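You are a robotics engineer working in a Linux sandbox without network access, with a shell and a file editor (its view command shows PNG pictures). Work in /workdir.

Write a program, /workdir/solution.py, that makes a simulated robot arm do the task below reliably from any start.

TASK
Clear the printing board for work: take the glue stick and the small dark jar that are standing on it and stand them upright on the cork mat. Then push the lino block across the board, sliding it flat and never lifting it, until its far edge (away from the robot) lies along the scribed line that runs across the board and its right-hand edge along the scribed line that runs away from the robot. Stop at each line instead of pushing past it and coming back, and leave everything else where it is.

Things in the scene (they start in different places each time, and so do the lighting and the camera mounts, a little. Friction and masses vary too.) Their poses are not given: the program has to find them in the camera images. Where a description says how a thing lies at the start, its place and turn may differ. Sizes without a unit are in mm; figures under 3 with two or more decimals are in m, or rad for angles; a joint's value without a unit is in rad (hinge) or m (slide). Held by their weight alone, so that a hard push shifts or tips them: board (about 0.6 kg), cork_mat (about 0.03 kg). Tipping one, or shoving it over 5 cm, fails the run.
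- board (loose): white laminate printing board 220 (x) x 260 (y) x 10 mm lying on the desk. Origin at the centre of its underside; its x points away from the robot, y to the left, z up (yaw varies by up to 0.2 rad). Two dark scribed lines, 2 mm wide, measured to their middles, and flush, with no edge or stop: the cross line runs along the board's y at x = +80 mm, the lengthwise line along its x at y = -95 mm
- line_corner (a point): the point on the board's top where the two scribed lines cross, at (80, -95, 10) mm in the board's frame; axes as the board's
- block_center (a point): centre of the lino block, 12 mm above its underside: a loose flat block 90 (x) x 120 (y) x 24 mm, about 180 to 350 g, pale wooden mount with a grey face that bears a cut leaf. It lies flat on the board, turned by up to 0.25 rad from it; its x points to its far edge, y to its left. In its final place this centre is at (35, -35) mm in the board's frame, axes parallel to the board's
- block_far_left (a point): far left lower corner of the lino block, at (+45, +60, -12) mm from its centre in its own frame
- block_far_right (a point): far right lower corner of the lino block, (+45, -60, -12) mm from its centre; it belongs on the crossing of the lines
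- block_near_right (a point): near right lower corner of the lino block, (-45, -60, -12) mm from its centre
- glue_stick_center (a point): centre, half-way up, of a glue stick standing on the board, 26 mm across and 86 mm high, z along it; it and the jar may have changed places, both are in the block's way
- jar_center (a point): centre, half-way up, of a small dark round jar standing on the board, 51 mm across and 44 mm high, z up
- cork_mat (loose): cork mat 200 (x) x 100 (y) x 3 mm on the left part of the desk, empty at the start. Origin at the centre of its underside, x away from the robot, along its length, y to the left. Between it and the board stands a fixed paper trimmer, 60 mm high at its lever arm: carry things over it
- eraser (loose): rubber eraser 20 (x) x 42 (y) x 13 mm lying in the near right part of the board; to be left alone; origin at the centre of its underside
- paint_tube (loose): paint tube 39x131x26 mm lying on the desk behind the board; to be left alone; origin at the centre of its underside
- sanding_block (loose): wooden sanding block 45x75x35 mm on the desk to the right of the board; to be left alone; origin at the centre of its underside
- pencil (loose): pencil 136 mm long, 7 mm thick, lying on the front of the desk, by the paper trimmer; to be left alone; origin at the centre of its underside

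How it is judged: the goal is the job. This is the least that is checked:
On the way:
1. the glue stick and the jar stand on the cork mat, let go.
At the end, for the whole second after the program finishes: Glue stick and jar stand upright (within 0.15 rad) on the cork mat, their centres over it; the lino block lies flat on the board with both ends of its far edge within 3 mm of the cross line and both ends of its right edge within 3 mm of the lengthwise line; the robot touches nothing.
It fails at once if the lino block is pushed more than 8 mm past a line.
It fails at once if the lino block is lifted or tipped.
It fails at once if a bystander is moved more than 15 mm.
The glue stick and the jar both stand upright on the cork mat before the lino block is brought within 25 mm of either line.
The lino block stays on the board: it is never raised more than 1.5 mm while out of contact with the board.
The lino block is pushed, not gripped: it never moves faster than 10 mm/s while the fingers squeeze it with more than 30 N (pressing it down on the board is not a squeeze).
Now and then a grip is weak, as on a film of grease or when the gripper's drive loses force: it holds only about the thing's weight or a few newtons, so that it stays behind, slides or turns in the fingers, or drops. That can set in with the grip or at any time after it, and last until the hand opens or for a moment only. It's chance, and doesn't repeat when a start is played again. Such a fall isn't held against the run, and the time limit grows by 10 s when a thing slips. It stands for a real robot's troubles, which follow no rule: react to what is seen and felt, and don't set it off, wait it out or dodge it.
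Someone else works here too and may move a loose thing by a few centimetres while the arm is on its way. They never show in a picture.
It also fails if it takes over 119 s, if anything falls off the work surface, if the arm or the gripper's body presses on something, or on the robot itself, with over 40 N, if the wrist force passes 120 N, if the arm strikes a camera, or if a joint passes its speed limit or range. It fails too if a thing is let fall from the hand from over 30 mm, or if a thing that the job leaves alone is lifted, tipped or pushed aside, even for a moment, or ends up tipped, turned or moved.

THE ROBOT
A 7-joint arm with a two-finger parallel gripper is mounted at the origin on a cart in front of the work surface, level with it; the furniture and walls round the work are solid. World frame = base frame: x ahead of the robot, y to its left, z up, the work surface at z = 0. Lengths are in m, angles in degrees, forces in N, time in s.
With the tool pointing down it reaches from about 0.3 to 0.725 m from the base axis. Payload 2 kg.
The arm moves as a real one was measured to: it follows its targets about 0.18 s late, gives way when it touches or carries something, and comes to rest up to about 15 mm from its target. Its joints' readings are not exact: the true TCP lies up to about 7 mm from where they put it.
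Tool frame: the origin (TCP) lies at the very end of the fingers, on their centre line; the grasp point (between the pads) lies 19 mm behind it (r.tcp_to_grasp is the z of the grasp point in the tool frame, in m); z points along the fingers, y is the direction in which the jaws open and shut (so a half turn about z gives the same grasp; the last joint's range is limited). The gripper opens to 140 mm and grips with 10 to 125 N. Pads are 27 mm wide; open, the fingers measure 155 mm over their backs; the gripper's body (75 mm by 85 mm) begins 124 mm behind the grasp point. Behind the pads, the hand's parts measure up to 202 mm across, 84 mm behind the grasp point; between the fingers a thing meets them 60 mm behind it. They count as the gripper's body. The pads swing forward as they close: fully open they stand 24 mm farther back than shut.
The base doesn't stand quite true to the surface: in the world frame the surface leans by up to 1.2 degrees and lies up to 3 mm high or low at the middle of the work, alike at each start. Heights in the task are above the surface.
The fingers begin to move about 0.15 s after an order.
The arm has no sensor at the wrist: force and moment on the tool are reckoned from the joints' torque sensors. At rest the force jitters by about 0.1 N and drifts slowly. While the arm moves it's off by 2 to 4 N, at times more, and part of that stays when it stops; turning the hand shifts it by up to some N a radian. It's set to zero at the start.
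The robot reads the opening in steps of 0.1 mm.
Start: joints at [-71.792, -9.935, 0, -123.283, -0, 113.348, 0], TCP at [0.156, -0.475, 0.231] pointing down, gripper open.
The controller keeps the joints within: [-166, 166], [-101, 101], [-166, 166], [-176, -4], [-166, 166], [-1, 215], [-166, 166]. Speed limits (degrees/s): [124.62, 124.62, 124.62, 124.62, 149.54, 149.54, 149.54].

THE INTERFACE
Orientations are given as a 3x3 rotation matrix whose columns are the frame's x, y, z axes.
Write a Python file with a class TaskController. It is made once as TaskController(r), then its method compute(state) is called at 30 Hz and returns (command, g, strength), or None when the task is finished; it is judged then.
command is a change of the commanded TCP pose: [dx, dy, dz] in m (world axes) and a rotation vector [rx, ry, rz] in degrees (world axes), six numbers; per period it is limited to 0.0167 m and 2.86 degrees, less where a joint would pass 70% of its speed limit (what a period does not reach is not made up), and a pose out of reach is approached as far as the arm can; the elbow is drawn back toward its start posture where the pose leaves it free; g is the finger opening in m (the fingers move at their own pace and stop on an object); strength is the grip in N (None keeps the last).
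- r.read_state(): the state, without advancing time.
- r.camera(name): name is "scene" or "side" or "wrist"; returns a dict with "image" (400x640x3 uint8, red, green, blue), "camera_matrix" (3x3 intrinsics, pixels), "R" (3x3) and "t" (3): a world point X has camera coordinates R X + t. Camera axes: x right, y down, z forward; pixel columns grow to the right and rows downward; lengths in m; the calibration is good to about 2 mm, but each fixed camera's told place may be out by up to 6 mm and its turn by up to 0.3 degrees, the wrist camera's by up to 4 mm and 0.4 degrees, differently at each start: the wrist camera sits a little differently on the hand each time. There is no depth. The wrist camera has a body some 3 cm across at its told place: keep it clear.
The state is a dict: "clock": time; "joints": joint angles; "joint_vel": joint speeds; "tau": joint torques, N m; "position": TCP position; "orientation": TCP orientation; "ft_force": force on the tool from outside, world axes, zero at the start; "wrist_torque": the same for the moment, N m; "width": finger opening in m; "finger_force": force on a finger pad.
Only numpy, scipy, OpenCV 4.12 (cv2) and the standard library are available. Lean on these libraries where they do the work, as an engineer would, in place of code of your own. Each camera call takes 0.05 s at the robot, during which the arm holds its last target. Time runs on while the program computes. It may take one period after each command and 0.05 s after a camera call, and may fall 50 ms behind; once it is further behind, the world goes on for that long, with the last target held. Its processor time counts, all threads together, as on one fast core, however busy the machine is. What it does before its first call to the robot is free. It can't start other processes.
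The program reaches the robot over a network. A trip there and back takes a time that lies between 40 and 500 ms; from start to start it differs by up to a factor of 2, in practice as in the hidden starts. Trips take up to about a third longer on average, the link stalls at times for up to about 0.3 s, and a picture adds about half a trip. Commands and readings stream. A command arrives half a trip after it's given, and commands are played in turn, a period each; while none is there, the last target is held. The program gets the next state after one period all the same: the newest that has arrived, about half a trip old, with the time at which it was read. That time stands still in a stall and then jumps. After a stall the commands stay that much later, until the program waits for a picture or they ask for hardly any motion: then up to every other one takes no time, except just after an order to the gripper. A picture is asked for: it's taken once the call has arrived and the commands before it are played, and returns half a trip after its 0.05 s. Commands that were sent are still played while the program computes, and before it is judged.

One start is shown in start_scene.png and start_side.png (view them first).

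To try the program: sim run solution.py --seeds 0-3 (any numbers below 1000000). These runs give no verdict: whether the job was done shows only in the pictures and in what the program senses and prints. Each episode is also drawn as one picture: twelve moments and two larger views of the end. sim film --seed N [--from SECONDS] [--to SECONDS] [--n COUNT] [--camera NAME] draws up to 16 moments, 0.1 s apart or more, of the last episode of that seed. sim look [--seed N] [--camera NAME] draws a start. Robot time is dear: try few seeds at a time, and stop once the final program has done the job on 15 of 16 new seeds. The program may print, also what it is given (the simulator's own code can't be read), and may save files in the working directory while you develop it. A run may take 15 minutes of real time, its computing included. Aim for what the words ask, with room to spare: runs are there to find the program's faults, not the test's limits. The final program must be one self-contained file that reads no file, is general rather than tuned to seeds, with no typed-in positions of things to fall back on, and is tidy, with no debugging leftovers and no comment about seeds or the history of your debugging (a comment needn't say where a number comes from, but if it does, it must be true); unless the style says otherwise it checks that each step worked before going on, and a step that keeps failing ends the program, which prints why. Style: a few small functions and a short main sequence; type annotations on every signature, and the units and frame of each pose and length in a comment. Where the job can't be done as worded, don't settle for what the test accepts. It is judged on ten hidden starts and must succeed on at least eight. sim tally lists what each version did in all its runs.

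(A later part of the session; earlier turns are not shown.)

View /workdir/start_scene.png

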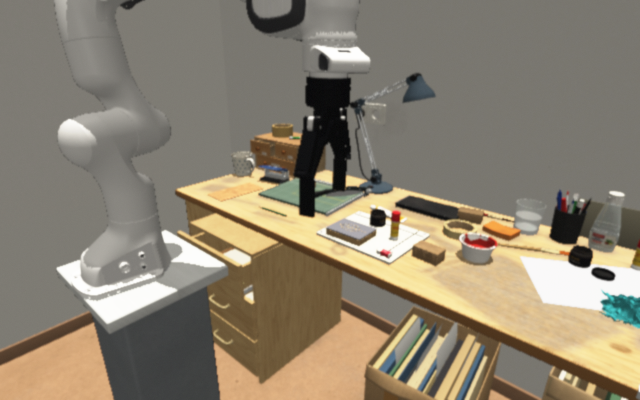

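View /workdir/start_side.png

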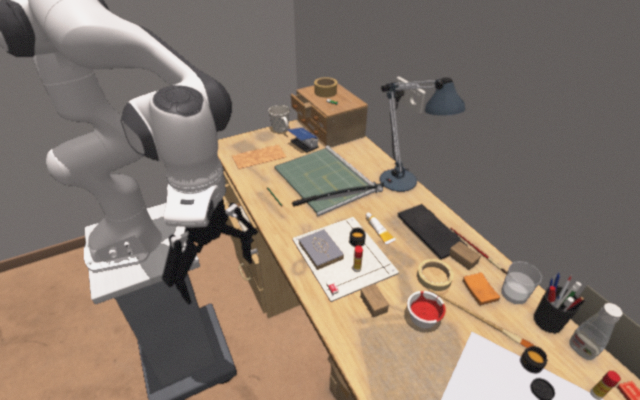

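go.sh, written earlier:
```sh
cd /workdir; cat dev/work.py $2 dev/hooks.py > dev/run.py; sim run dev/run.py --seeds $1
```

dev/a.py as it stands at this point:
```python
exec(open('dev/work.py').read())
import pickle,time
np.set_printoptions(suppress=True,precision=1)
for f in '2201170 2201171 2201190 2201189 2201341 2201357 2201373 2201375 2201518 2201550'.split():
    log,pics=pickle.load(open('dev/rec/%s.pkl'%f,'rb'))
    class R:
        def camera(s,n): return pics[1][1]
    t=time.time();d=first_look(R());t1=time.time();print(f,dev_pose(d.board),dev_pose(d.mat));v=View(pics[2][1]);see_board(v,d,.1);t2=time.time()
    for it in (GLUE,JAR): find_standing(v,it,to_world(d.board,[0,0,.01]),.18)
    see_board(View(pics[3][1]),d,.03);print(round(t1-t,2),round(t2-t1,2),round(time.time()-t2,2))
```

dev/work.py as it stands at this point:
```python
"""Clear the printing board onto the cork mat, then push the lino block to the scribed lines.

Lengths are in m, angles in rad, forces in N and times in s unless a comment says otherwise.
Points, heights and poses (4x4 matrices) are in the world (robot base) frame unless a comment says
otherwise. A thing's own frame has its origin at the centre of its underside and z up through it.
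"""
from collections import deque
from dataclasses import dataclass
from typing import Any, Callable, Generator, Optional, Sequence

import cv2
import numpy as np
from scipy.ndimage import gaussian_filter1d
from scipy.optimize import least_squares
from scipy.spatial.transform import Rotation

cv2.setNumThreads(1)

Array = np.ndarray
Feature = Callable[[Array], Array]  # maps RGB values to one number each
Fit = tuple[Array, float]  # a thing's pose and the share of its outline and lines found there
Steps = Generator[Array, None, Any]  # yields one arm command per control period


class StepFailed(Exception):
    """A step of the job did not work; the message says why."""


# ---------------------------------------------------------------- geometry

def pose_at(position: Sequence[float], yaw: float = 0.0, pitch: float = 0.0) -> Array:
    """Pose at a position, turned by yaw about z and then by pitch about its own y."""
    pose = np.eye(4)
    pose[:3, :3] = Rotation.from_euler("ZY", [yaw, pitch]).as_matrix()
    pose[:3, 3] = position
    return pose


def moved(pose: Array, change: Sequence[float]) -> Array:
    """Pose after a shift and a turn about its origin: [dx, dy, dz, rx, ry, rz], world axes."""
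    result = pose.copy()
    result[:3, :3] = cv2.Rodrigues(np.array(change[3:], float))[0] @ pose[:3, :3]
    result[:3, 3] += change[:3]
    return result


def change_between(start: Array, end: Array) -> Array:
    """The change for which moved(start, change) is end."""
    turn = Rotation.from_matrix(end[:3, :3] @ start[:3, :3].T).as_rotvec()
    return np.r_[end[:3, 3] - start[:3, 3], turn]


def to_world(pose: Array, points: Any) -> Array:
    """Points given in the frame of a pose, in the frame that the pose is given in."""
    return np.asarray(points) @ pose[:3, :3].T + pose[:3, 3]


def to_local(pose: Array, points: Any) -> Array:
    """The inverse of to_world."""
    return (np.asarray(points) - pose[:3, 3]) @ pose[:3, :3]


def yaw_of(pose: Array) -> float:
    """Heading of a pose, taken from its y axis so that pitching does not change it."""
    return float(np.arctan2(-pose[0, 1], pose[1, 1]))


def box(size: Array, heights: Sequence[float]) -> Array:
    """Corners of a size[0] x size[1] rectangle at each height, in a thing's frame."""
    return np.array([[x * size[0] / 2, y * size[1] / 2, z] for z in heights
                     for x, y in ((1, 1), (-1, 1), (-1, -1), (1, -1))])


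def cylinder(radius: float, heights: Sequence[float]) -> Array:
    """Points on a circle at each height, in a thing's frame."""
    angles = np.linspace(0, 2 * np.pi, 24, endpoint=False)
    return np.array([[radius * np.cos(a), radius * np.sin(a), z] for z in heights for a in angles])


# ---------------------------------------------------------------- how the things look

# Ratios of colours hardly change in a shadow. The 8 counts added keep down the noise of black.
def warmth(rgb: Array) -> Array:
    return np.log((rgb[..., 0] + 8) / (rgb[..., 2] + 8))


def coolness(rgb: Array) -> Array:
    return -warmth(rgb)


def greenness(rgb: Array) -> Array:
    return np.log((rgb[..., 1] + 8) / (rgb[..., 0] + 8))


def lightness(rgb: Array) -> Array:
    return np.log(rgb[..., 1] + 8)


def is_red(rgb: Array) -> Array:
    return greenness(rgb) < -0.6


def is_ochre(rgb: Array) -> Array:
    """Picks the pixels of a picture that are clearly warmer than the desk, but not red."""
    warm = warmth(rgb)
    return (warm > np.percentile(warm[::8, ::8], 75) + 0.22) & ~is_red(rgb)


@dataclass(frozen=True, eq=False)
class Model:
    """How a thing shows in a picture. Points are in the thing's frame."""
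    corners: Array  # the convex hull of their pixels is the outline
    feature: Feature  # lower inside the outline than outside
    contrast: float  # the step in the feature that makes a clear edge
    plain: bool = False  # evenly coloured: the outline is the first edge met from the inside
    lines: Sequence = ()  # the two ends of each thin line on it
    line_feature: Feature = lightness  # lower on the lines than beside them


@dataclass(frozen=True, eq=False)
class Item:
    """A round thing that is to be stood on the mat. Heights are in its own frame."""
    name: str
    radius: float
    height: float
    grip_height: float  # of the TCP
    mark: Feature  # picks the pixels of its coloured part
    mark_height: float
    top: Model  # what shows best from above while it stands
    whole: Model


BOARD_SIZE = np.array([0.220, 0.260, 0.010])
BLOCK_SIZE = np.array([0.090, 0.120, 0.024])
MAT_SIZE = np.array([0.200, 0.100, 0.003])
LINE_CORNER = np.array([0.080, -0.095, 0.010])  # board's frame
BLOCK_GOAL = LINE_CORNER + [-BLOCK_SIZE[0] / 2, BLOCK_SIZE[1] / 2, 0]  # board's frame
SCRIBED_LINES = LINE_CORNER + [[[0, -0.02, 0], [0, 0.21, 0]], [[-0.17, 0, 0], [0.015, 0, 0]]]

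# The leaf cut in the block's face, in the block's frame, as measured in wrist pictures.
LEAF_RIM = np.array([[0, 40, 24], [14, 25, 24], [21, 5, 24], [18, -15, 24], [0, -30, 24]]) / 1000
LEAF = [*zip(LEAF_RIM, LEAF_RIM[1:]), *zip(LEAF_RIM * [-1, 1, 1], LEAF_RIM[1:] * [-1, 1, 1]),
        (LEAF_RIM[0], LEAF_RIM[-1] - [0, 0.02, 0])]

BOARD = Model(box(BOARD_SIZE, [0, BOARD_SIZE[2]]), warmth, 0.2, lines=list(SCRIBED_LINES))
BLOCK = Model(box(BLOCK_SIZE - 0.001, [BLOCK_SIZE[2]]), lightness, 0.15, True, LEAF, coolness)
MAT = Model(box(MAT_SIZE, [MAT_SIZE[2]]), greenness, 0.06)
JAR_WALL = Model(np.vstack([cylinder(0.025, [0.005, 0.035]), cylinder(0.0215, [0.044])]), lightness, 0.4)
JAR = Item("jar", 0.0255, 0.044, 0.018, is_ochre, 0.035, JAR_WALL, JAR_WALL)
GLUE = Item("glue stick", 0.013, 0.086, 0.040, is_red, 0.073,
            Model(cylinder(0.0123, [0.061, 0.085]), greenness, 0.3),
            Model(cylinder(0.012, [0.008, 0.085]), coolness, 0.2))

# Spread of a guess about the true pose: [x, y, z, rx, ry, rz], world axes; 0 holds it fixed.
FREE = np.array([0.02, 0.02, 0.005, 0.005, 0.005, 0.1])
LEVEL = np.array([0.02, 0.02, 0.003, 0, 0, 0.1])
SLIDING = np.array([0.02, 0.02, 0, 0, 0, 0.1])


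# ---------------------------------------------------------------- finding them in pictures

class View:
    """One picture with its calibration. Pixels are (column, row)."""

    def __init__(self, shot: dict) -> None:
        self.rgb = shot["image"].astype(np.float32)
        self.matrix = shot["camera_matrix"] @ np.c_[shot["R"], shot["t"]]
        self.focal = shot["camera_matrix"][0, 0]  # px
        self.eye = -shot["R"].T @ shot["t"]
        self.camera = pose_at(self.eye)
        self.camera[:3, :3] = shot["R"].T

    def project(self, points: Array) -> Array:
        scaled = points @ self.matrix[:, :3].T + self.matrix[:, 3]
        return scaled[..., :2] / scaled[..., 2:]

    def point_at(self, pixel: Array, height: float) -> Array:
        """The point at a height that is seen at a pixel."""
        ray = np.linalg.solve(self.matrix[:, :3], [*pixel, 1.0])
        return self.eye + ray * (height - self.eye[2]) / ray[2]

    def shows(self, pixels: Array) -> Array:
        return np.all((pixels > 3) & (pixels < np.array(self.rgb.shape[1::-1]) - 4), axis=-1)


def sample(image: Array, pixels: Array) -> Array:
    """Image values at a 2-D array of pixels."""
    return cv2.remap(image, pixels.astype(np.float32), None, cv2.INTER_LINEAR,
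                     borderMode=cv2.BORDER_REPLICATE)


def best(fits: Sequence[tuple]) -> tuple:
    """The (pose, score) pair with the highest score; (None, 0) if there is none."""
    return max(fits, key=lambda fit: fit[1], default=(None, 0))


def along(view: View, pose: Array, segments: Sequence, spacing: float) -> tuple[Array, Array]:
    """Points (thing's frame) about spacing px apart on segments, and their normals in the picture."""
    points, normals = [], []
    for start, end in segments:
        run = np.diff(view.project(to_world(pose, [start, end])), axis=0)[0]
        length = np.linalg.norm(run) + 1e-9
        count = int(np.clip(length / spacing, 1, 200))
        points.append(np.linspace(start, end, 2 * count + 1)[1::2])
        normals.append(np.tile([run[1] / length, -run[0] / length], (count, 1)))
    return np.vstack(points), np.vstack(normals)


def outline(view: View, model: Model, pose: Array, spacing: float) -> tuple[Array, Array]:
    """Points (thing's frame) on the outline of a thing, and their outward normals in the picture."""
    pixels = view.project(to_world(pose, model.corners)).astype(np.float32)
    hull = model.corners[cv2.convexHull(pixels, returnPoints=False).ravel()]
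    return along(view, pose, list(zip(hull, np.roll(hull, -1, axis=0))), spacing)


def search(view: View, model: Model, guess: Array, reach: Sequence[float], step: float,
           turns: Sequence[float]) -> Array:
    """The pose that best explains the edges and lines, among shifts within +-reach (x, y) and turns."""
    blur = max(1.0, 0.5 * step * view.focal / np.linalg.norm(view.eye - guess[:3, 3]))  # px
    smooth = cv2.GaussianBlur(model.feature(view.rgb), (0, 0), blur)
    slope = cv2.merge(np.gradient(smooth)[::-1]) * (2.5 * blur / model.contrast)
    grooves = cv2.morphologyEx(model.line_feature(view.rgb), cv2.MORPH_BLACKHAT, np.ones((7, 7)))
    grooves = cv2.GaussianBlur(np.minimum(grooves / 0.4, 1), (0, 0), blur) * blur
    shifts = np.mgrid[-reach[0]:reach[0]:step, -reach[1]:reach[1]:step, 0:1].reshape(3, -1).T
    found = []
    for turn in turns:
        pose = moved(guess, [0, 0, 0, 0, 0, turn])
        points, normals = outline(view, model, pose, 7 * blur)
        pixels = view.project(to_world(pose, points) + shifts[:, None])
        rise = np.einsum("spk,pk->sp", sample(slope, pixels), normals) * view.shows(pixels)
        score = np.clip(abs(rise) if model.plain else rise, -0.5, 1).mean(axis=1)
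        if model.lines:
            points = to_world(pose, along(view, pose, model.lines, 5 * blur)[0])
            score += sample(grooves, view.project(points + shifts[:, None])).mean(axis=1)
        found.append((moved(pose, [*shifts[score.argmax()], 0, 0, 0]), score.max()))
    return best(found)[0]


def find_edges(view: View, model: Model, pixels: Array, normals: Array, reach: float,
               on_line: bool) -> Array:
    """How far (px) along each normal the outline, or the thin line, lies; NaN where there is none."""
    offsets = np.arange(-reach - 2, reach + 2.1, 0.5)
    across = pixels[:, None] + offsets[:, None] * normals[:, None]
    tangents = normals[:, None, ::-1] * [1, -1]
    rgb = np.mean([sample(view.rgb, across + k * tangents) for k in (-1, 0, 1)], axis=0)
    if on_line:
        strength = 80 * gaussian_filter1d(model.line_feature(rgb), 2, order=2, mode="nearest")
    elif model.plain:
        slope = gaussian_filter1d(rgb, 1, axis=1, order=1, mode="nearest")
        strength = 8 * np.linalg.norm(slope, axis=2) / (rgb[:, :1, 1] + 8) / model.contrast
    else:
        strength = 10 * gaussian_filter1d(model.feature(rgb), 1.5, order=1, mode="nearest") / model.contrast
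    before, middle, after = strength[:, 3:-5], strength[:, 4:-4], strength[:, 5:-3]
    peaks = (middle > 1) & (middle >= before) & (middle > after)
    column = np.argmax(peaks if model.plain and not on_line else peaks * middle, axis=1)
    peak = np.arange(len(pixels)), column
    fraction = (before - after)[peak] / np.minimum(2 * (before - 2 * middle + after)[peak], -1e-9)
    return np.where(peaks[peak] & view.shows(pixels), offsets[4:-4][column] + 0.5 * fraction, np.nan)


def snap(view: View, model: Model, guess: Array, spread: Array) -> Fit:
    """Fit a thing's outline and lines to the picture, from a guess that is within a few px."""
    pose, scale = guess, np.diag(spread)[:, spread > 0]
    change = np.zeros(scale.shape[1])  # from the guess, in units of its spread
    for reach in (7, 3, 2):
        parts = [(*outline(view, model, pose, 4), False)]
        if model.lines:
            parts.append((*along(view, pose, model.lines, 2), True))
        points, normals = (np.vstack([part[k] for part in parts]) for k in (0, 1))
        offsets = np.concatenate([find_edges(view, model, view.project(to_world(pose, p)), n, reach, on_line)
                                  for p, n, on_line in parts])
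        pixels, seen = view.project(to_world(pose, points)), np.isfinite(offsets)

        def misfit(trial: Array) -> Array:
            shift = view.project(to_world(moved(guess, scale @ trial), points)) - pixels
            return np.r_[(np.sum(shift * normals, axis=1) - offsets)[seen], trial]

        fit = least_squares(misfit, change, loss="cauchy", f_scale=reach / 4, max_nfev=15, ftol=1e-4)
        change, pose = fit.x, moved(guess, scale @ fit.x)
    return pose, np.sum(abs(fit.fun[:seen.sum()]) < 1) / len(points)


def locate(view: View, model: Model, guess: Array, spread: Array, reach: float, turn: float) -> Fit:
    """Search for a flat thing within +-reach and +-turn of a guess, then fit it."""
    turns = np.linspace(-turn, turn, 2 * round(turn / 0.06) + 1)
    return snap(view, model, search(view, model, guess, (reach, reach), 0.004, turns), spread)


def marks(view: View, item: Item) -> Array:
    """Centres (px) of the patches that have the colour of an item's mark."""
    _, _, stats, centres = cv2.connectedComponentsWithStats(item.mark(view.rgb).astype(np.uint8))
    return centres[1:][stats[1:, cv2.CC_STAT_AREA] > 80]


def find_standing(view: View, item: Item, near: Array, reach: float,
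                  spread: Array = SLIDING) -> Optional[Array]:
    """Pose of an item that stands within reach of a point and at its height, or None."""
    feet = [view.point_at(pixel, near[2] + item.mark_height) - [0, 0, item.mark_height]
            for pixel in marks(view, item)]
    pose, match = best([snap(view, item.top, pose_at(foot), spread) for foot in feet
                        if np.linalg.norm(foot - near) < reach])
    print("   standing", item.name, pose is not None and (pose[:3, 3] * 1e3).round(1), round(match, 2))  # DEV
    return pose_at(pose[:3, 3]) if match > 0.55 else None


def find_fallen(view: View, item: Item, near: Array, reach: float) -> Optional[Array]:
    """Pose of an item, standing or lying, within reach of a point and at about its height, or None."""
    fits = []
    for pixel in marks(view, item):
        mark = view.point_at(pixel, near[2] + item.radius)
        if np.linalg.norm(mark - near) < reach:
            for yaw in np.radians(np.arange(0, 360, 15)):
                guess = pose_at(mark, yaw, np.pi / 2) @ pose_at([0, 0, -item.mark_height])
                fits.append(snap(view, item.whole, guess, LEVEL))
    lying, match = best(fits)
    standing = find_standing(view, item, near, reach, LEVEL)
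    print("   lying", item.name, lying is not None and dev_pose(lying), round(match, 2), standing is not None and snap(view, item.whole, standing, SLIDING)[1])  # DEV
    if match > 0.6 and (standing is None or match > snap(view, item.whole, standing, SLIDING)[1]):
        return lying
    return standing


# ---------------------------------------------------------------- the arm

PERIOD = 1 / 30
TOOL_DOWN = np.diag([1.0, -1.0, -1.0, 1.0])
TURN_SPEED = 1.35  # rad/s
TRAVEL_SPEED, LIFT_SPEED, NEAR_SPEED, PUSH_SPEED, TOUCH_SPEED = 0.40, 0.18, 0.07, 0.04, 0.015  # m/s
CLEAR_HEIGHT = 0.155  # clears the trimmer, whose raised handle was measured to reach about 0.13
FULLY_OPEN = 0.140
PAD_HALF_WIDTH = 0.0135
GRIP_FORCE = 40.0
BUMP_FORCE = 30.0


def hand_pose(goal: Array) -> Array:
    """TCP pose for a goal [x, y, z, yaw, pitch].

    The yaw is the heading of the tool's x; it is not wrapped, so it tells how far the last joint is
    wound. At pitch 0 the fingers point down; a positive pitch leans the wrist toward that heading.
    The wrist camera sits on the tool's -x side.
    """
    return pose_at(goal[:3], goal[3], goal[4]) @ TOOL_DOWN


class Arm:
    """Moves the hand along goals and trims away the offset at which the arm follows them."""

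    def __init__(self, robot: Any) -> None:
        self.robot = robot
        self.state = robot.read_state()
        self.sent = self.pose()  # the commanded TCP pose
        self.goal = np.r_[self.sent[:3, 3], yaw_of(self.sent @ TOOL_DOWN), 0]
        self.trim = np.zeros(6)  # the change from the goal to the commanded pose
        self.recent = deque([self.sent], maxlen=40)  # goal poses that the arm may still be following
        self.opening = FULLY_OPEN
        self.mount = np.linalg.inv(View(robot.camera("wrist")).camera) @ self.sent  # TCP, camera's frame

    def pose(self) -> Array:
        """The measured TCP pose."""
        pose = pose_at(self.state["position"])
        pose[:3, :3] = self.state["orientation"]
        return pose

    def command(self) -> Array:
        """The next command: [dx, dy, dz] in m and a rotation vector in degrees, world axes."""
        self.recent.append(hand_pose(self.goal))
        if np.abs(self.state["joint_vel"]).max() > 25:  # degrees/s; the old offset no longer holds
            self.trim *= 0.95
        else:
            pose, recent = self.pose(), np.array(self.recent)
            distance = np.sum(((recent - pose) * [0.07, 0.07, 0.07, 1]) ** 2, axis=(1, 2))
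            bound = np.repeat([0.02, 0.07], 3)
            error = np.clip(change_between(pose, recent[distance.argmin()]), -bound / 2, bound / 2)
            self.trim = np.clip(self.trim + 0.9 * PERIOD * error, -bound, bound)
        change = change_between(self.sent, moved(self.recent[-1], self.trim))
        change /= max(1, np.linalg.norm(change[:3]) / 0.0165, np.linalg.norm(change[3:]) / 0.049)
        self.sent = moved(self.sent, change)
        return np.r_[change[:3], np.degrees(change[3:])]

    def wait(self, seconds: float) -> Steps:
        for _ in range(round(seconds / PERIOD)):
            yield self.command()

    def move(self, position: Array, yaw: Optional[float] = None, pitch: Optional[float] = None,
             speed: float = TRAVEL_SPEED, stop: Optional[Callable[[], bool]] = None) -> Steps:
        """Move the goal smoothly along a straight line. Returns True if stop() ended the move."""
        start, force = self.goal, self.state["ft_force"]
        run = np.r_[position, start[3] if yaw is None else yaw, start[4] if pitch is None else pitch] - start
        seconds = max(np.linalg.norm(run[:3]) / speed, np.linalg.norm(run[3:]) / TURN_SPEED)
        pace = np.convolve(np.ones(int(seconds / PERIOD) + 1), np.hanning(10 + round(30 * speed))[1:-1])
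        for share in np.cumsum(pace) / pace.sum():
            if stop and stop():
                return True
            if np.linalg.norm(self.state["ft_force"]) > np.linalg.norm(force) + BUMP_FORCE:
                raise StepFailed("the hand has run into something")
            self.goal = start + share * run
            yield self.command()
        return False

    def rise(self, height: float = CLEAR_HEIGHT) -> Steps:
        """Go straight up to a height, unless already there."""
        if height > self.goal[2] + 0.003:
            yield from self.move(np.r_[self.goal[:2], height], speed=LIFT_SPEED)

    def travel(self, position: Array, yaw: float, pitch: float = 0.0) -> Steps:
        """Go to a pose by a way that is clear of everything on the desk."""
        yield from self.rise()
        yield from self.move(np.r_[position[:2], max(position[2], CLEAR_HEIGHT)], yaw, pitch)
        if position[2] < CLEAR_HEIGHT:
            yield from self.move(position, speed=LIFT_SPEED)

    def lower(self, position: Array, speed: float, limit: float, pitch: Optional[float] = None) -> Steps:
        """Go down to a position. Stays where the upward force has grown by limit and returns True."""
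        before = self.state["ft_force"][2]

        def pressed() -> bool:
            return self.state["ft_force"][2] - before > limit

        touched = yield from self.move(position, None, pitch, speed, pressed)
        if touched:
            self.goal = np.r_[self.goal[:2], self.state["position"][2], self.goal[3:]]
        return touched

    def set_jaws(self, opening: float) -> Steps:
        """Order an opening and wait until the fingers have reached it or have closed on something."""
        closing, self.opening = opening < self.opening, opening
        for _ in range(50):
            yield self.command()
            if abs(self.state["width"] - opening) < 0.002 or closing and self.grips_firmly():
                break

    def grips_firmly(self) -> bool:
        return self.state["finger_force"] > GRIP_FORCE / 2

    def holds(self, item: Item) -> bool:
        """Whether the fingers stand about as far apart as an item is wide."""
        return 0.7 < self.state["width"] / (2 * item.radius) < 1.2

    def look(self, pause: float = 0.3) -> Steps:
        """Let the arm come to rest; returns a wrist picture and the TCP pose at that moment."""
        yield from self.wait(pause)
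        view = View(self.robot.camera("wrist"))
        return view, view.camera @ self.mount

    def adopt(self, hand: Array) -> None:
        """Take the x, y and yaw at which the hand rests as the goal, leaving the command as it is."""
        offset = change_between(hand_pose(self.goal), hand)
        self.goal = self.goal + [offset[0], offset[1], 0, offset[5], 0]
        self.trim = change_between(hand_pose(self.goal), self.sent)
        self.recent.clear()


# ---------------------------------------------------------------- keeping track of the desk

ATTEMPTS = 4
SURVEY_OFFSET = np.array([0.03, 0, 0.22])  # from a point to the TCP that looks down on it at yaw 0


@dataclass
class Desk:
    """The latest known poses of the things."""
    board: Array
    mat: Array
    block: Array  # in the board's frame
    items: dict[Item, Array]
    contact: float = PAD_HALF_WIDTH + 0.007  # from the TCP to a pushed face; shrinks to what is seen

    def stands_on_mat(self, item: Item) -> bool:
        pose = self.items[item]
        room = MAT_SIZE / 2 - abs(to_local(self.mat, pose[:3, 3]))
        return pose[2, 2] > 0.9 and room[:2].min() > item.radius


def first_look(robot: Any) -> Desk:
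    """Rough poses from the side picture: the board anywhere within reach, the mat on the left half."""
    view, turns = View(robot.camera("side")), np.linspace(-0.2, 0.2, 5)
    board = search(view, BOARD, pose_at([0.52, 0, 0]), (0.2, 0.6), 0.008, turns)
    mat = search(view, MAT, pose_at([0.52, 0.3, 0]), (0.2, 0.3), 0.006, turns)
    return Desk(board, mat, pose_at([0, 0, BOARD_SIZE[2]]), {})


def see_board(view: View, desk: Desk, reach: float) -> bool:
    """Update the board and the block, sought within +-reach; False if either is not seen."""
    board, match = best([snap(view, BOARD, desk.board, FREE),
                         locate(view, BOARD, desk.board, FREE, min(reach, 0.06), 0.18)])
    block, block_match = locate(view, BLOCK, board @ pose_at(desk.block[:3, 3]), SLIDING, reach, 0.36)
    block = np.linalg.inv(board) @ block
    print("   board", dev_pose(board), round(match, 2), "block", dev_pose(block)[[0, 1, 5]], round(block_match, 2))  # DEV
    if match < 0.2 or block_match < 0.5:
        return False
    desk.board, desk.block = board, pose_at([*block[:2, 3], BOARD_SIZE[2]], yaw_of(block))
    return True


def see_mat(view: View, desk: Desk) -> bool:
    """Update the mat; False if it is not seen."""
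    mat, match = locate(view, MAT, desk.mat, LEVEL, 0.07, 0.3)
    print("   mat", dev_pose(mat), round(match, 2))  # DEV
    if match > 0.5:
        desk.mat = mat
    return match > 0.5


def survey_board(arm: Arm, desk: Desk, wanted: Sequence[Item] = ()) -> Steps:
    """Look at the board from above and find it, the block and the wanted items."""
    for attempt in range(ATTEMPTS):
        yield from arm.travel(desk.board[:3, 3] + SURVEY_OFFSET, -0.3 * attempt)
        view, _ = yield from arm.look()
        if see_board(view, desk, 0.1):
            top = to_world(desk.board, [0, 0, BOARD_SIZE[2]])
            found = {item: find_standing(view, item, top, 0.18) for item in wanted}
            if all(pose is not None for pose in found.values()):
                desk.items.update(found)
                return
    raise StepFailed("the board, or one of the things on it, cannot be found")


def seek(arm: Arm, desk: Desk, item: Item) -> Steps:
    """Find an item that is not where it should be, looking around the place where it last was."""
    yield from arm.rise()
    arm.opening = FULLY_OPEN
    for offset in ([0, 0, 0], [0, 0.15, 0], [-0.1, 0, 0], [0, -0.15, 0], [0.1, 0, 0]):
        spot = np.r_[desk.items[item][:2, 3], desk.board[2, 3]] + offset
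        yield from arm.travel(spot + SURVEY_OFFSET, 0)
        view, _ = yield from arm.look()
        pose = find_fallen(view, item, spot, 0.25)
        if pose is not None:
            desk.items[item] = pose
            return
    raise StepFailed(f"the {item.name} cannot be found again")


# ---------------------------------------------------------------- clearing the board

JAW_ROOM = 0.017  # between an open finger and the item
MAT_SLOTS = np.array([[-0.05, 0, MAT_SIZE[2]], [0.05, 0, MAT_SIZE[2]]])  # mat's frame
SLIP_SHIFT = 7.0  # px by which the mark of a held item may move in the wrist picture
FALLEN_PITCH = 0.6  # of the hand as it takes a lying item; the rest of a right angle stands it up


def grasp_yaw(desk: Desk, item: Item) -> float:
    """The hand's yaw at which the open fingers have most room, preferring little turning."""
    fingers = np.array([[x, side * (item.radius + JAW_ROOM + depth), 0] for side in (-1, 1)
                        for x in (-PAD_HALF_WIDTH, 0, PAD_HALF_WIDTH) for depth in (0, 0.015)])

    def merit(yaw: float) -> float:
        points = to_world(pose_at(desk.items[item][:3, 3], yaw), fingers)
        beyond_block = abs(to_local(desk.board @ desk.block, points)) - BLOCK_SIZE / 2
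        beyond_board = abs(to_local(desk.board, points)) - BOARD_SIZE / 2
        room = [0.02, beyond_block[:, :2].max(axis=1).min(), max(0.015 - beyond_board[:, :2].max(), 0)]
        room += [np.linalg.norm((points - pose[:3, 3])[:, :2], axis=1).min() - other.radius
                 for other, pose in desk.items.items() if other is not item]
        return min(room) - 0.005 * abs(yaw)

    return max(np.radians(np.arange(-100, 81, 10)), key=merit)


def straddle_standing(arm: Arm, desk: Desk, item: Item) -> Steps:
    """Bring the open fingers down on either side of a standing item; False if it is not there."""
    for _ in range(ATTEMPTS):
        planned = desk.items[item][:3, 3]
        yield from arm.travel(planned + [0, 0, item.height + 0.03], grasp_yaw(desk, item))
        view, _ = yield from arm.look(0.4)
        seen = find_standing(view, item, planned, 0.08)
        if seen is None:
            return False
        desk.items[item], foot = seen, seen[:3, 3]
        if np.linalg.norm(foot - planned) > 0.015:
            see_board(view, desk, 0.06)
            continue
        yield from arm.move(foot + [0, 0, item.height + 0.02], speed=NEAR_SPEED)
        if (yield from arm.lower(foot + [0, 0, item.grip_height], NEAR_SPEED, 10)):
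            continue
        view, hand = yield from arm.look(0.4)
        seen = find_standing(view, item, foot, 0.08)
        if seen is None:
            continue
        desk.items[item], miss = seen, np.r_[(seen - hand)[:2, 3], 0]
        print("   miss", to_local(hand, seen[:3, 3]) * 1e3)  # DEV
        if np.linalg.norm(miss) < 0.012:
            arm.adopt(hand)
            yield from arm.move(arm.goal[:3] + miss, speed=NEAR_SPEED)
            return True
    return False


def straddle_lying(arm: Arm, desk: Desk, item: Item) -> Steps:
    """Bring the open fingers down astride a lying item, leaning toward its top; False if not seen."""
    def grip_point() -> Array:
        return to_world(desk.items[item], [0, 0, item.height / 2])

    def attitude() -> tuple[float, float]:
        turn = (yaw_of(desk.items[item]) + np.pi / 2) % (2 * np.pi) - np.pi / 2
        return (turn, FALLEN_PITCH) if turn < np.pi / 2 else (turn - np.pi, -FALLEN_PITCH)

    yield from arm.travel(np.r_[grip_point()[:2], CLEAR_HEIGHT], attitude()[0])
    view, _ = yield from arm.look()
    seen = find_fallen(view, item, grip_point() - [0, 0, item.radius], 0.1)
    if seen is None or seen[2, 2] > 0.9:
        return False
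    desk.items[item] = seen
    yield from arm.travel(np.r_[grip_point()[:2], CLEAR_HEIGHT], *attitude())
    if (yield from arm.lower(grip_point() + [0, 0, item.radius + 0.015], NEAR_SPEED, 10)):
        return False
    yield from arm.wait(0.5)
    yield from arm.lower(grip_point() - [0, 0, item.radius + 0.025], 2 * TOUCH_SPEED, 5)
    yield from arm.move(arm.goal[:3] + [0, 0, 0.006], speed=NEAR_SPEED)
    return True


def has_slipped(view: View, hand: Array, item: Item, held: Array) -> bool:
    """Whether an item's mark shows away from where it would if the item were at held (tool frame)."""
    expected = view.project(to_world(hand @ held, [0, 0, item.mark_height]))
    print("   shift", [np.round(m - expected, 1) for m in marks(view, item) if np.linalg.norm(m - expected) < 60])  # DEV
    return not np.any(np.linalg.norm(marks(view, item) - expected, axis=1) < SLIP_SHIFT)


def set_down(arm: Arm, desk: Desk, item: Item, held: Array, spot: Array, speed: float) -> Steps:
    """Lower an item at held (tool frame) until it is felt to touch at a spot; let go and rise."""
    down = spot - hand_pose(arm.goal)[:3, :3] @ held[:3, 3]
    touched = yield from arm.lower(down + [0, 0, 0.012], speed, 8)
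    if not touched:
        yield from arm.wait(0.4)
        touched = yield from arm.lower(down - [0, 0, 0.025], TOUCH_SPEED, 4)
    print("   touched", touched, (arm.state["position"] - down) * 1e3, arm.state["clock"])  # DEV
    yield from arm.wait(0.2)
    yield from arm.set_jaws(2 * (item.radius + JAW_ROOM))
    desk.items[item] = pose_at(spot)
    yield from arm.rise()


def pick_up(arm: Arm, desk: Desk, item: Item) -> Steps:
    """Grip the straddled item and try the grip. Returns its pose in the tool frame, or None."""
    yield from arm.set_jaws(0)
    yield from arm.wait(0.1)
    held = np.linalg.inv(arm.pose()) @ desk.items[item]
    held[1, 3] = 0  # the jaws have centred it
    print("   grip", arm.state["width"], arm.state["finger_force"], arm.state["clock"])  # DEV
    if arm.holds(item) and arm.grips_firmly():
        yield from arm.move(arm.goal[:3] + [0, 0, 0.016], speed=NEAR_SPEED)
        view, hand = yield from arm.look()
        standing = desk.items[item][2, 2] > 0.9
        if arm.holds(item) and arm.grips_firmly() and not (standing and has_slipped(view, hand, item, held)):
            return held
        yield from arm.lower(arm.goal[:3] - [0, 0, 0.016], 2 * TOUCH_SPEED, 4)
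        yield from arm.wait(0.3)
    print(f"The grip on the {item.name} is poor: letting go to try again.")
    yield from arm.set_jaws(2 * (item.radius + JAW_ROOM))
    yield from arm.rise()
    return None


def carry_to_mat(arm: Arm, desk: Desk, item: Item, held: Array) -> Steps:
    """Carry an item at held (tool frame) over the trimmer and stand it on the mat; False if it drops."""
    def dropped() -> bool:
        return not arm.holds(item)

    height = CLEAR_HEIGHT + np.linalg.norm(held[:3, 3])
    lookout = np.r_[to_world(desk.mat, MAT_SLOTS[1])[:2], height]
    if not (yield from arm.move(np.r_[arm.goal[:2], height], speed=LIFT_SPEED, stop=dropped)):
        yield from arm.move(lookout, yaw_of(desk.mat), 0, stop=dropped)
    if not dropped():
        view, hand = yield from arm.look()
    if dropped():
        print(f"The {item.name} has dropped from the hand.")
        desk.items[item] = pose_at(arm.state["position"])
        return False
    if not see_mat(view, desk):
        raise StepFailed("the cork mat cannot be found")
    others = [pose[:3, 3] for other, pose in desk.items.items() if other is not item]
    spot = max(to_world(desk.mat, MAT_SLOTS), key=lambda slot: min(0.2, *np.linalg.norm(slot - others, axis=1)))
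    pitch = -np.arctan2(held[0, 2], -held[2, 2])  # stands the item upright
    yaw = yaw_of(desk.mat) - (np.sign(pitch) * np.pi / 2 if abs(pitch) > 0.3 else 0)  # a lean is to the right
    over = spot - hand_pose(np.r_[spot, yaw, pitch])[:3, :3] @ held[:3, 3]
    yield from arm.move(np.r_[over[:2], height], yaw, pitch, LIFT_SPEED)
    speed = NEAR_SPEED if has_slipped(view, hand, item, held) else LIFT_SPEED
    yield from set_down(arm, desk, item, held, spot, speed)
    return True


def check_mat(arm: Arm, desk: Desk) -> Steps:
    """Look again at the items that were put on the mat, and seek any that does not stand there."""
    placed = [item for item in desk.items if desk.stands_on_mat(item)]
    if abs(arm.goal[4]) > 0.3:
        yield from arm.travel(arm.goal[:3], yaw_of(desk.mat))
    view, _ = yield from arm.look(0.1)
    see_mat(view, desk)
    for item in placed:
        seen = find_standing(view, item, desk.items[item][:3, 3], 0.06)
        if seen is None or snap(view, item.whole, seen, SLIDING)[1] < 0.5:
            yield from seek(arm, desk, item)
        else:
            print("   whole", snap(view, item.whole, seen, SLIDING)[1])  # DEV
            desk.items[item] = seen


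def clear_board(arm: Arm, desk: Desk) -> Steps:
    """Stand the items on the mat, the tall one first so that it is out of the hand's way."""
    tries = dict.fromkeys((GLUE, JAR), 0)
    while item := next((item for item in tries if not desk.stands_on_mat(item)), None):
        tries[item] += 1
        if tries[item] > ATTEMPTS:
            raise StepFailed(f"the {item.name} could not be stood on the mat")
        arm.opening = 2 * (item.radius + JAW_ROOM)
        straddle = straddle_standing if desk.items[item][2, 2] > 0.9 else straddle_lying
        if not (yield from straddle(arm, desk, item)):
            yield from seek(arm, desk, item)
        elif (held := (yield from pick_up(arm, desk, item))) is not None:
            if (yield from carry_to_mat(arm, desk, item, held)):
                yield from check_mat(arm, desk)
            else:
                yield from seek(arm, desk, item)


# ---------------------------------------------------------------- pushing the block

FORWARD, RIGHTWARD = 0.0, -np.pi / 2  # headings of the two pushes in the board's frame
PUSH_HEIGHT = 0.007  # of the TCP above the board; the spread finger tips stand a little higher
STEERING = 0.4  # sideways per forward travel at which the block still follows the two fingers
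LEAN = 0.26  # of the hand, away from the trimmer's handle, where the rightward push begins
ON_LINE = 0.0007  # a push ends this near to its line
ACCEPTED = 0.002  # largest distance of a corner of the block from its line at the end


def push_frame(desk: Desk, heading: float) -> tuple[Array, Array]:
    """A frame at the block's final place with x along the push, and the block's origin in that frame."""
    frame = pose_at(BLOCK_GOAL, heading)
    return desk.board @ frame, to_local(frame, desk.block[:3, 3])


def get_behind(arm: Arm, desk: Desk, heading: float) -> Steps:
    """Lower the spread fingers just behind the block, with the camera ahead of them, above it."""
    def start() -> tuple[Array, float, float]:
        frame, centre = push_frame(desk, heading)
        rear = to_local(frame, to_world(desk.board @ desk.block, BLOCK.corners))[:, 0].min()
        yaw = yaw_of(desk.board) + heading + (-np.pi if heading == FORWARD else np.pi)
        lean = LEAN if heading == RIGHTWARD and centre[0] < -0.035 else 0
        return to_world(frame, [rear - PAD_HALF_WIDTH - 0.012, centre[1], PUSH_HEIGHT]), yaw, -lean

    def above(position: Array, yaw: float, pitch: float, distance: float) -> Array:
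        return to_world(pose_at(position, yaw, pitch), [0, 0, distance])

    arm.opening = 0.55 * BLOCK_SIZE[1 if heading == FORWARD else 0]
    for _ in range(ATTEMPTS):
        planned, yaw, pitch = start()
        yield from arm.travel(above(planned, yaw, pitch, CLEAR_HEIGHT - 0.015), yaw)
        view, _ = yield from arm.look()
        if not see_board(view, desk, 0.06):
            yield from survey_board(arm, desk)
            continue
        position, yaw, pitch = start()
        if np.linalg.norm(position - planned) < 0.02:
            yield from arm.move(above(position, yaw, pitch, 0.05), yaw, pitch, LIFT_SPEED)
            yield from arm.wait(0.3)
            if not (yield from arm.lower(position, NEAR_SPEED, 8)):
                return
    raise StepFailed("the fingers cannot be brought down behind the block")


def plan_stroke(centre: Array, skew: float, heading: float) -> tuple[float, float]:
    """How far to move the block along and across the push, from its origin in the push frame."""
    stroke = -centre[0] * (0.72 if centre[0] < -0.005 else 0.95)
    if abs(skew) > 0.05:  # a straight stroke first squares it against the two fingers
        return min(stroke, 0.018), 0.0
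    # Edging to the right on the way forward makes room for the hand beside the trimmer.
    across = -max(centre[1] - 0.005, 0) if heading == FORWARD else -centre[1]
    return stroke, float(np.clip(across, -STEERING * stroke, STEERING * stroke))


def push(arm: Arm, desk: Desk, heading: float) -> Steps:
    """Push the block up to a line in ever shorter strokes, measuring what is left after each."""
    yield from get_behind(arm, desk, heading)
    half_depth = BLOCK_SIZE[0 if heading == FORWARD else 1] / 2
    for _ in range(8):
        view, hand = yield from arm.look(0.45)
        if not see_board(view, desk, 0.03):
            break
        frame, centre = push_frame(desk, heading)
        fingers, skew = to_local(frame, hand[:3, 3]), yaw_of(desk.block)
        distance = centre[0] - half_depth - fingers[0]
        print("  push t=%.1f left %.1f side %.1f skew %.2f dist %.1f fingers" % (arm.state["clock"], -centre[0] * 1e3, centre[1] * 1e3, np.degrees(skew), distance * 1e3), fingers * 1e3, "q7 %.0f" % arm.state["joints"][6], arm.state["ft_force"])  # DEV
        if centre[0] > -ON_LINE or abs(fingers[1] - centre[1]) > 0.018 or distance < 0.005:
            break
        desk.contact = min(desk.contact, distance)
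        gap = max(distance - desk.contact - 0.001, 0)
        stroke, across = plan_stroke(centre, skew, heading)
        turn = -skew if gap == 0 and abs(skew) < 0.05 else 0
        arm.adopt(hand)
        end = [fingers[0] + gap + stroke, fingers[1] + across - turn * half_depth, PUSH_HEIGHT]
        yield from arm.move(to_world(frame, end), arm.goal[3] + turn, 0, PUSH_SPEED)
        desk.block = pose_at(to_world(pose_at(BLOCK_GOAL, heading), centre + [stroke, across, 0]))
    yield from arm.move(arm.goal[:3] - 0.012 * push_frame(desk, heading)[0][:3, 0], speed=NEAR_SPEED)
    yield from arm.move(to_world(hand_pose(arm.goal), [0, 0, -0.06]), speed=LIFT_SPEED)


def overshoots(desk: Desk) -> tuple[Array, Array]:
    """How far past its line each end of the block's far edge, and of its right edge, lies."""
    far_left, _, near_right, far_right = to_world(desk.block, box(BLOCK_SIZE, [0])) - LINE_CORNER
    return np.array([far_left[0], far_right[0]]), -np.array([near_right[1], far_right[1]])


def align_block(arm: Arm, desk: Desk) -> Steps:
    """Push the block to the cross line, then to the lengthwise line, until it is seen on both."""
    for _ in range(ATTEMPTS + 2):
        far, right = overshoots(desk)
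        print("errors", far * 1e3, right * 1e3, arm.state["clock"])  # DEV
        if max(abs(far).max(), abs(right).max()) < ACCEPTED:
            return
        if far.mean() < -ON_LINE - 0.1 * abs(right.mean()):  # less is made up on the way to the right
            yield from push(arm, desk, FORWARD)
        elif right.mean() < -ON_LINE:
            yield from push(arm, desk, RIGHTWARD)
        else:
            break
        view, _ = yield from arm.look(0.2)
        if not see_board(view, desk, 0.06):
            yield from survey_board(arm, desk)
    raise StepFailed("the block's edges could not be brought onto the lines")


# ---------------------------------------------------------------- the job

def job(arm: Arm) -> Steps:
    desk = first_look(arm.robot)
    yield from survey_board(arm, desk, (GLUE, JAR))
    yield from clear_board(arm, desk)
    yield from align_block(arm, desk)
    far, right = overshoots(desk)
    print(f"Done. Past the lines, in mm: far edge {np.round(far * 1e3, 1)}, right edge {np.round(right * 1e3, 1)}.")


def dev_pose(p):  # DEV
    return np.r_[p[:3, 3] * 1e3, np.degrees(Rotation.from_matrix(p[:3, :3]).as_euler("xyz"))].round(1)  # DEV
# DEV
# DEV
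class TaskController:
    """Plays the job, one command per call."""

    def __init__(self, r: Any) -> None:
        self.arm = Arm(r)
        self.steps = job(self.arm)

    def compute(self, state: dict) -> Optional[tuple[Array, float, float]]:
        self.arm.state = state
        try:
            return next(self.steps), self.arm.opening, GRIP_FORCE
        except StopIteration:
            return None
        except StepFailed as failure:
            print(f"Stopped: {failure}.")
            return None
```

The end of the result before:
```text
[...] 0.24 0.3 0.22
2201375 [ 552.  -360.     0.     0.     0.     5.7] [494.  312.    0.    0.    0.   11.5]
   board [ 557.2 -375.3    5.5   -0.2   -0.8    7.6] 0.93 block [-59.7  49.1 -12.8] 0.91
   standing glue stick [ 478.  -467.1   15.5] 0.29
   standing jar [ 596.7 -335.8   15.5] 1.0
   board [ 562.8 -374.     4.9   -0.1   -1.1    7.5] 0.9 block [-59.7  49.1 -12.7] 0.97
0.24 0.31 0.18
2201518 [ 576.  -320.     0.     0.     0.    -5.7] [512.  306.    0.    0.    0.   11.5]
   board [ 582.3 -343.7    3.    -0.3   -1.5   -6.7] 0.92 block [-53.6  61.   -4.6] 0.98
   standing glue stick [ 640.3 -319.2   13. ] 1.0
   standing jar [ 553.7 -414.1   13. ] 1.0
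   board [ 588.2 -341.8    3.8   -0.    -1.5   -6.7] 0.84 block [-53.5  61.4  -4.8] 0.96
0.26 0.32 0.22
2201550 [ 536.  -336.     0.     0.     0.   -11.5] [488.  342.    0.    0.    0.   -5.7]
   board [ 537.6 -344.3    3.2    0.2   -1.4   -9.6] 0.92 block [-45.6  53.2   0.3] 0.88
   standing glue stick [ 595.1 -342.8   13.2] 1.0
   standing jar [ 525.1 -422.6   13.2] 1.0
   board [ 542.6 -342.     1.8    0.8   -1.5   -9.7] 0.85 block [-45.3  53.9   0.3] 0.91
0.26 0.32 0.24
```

```bash
cd /workdir; python3 - <<'E'
s=open('dev/work.py').read()
s=s.replace('''def is_red(rgb: Array) -> Array:
    return greenness(rgb) < -0.6
''','''def is_red(rgb: Array) -> Array:
    """Picks red, even if washed out by glare, but no shade of orange or brown."""
    return 2 * greenness(rgb) + warmth(rgb) < -0.25
''')
s=s.replace("Model(cylinder(0.0123, [0.061, 0.085]), greenness, 0.3)","Model(cylinder(0.0123, [0.061, 0.085]), greenness, 0.2)")
open('dev/work.py','w').write(s)
E
cat > dev/b.py <<'E'
exec(open('dev/work.py').read())
import pickle
ims=[]
for f in '2201170 2201171 2201190 2201189 2201341 2201357 2201373 2201375 2201518 2201550'.split():
    log,pics=pickle.load(open('dev/rec/%s.pkl'%f,'rb'));v=View(pics[2][1]);im=pics[2][1]['image'][...,::-1].copy()
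    im[is_red(v.rgb)]=(255,0,255);im[is_ochre(v.rgb)]=(255,255,0);ims.append(im[:330,100:484])
cv2.imwrite('dev/m.png',np.vstack([np.hstack(ims[i:i+5]) for i in (0,5)]))
E
python3 dev/b.py; python3 dev/a.py | grep glue; bash dev/go.sh 0
```

View /workdir/dev/m.png

```text
   standing glue stick [ 530.5 -403.7   13.4] 1.0
   standing glue stick [ 599.5 -314.6   15.6] 1.0
   standing glue stick [ 620.2 -316.8   10.9] 1.0
   standing glue stick [ 535.3 -421.6   12.6] 1.0
   standing glue stick [ 475.9 -489.1   16.8] 1.0
   standing glue stick [ 591.3 -329.9   14.7] 1.0
   standing glue stick [ 584.4 -319.8   14.4] 1.0
   standing glue stick [ 557.1 -457.8   15.5] 0.36
   standing glue stick [ 640.3 -319.2   13. ] 1.0
   standing glue stick [ 595.2 -342.8   13.2] 1.0
seed 0: ran (112.78 s, 2.48 s of it while the program computed)
  peaks (forces smoothed over 0.04 s; joint_speed as a share of its limit): {'wrist_N': 7.26, 'joint_speed': 0.5}
  printed:
       board [ 534.4 -370.     5.5   -0.4   -1.4   -9.8] 0.9 block [-52.   60.6 -14.3] 0.99
       standing glue stick [ 528.3 -448.3   15.5] 1.0
       standing jar [ 595.1 -378.7   15.5] 1.0
       standing glue stick [ 524.5 -447.2   15.5] 1.0
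       standing glue stick [ 524.  -446.5   15.5] 0.93
       miss [-0.7 -0.7 43.2]
       grip 0.024505 39.02847761302837 9.3917
       shift [array([1.1, 2. ])]
       mat [504.8 322.4   0.4   0.    0.    6.5] 0.87
       shift [array([0.9, 2. ])]
       touched True [ 0.3 -0.  -0.3] 19.1333
       mat [503.5 325.    3.1   0.    0.    6.6] 0.87
       standing glue stick [456.4 316.6   3.4] 1.0
       whole 0.696969696969697
       standing jar [ 594.  -379.2   15.5] 1.0
       standing jar [ 593.5 -378.5   15.5] 1.0
       miss [ 0.3 -0.1 20.8]
       grip 0.046835 40.018501893791836 29.4667
       shift [array([ 3.3, -2.9])]
       mat [504.7 321.9  -0.5   0.    0.    6.4] 0.85
       shift [array([ 3. , -2.7])]
       touched True [ 4.7 -0.4  5.4] 38.6667
       mat [504.9 321.8   0.9   0.    0.    6.5] 1.0
       standing glue stick [457.  313.7   3.4] 1.0
       whole 0.9615384615384616
       standing jar [559.2 329.3   2.5] 0.96
       whole 0.9615384615384616
    errors [ -73.5 -103.1] [-108.6  -86.4] 40.6583
       board [ 531.9 -365.5    6.6    1.5   -1.1  -10. ] 0.45 block [-52.1  61.7 -14. ] 0.92
       board [ 530.9 -367.6    6.4    1.4   -1.   -10.2] 0.35 block [-52.8  62.  -14. ] 0.81
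      push t=47.9 left 87.8 side 97.0 skew -14.01 dist 37.2 fingers [-170.    99.3    8.6] q7 156 [ 1.5 -6.1 -0. ]
       board [ 531.2 -368.3    6.5    1.4   -0.8  -10.3] 0.4 block [-44.7  63.1  -8. ] 0.75
      push t=49.9 left 79.7 side 98.1 skew -8.03 dist 17.6 fingers [-142.3   98.6    6.3] q7 156 [ 1.3 -6.7  0.9]
       board [ 534.7 -367.1   11.7    2.5    0.2  -10.9] 0.41 block [-35.4  67.8  -0.6] 0.38
       board [ 533.9 -367.    11.     2.6    0.2  -10.7] 0.45 block [-34.6  68.3  -0.1] 0.58
    errors [-69.5 -69.7] [-103.4 -103.2] 53.55
       board [ 532.2 -365.9    6.3    0.5   -1.5   -9.8] 0.77 block [-30.2  67.6  -1.3] 0.93
       board [ 534.3 -366.7   11.5    2.6    0.   -10.8] 0.4 block [-35.   63.5  -0.6] 0.39
       board [ 533.1 -366.3   10.8    2.6   -0.1  -10.6] 0.44 block [-33.7  68.6  -0.6] 0.5
    errors [-68.  -69.3] [-104.1 -103.1] 61.05
       board [ 532.2 -365.7    6.4    0.5   -1.5   -9.8] 0.79 block [-30.1  67.6  -1.3] 0.95
       board [ 534.2 -366.8   11.4    2.5    0.   -10.8] 0.41 block [-35.   63.7  -0.6] 0.41
       board [ 533.1 -366.3   10.7    2.6   -0.1  -10.6] 0.44 block [-33.7  68.6  -0.6] 0.51
    errors [-68.  -69.3] [-104.1 -103.2] 68.5167
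       board [ 532.3 -365.6    6.4    0.5   -1.5   -9.8] 0.78 block [-30.1  67.5  -1.3] 0.94
       board [ 534.3 -366.8   11.4    2.5    0.   -10.8] 0.4 block [-35.   63.7  -0.6] 0.42
       board [ 533.2 -366.3   10.7    2.6   -0.1  -10.6] 0.44 block [-33.7  68.7  -0.6] 0.5
    errors [-68.1 -69.4] [-104.2 -103.2] 75.95
       board [ 532.2 -365.7    6.4    0.6   -1.5   -9.8] 0.78 block [-30.1  67.7  -1.2] 0.96
       board [ 531.  -368.9    5.4    1.2   -0.7  -10.3] 0.38 block [-31.7  68.9  -1. ] 0.75
      push t=81.5 left 66.7 side 103.9 skew -1.02 dist 24.1 fingers [-135.8  104.1    5.9] q7 157 [ 0.5 -4.7  0.1]
       board [ 530.  -369.4    5.6    1.    -1.6   -9.7] 0.71 block [ 3.3 58.   0.2] 0.79
      push t=84.4 left 31.7 side 93.0 skew 0.22 dist 11.8 fingers [-88.5  88.4   7.3] q7 157 [ 1.  -4.4  0.3]
       board [ 529.5 -370.     5.3    0.9   -1.4   -9.8] 0.87 block [26.1 49.5  0.4] 0.86
      push t=86.2 left 8.9 side 84.5 skew 0.36 dist 11.7 fingers [-65.6  79.6   7.1] q7 157 [ 1.3 -4.  -0.6]
       board [ 529.4 -370.1    5.2    0.9   -1.4   -9.8] 0.87 block [32.5 47.   0.3] 0.87
      push t=87.6 left 2.5 side 82.0 skew 0.28 dist 11.7 fingers [-59.2  77.2   7.1] q7 157 [ 0.  -5.7 -1.1]
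       board [ 529.6 -370.2    5.3    1.    -1.3   -9.9] 0.81 block [34.3 46.1 -0. ] 0.86
      push t=88.9 left 0.7 side 81.1 skew -0.03 dist 11.7 fingers [-57.3  76.4   6.9] q7 158 [-0.1 -5.1 -1.2]
       board [ 530.  -369.3    5.3    0.8   -1.3   -9.8] 0.91 block [34.5 45.8  0. ] 0.9
    errors [-0.6 -0.5] [-80.8 -80.8] 90.775
       board [ 534.8 -367.7    4.8   -0.    -1.5   -9.8] 0.51 block [34.5 45.   0.2] 0.98
       board [ 532.8 -368.4    4.2   -0.4   -2.1  -10. ] 0.26 block [34.9 44.8  0.1] 0.77
      push t=100.0 left 79.8 side -0.1 skew 0.10 dist 24.2 fingers [-164.     8.2   10.4] q7 -116 [-4.1 -6.4 -0.7]
       board [ 533.2 -367.5    4.7   -1.1   -0.7   -9.3] 0.38 block [30.3 -5.3 -0.1] 0.84
      push t=102.9 left 29.7 side -4.7 skew -0.05 dist 11.8 fingers [-101.5    8.7    7.1] q7 -110 [-4.4 -4.2 -0.3]
       board [ 531.5 -368.3    4.7   -0.2   -1.6   -9.8] 0.69 block [ 27.7 -21.1  -0. ] 0.97
      push t=104.7 left 13.9 side -7.3 skew -0.03 dist 11.2 fingers [-85.1   5.6   5.9] q7 -110 [-0.7 -6.3 -2.4]
       board [ 531.4 -368.3    4.7   -0.3   -1.6   -9.8] 0.71 block [ 29.8 -28.6  -0.4] 0.89
      push t=106.1 left 6.4 side -5.2 skew -0.37 dist 11.2 fingers [-77.6  10.2  11.1] q7 -110 [-3.2 -4.  -1.2]
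       board [ 531.2 -368.4    4.7   -0.3   -1.6   -9.8] 0.54 block [ 31.7 -32.8  -1.8] 0.93
      push t=107.4 left 2.2 side -3.3 skew -1.81 dist 11.2 fingers [-73.4  14.3   9.5] q7 -110 [-3.2 -4.6  0.2]
       board [ 531.1 -368.4    4.7   -0.3   -1.5   -9.8] 0.54 block [ 31.9 -36.4  -1.2] 0.94
      push t=108.7 left -1.4 side -3.1 skew -1.20 dist 11.6 fingers [-70.3  13.7   8.5] q7 -111 [-4.  -5.6  1.4]
       board [ 531.9 -368.3    4.6   -0.2   -1.7   -9.8] 0.75 block [ 32.1 -36.4  -1. ] 0.94
    Stopped: the block's edges could not be brought onto the lines.
    rec /workdir/dev/rec/2207013.pkl 110.6917
seed 0 drawn, picture: /workdir/pics/film_15_0.png
1 run
```

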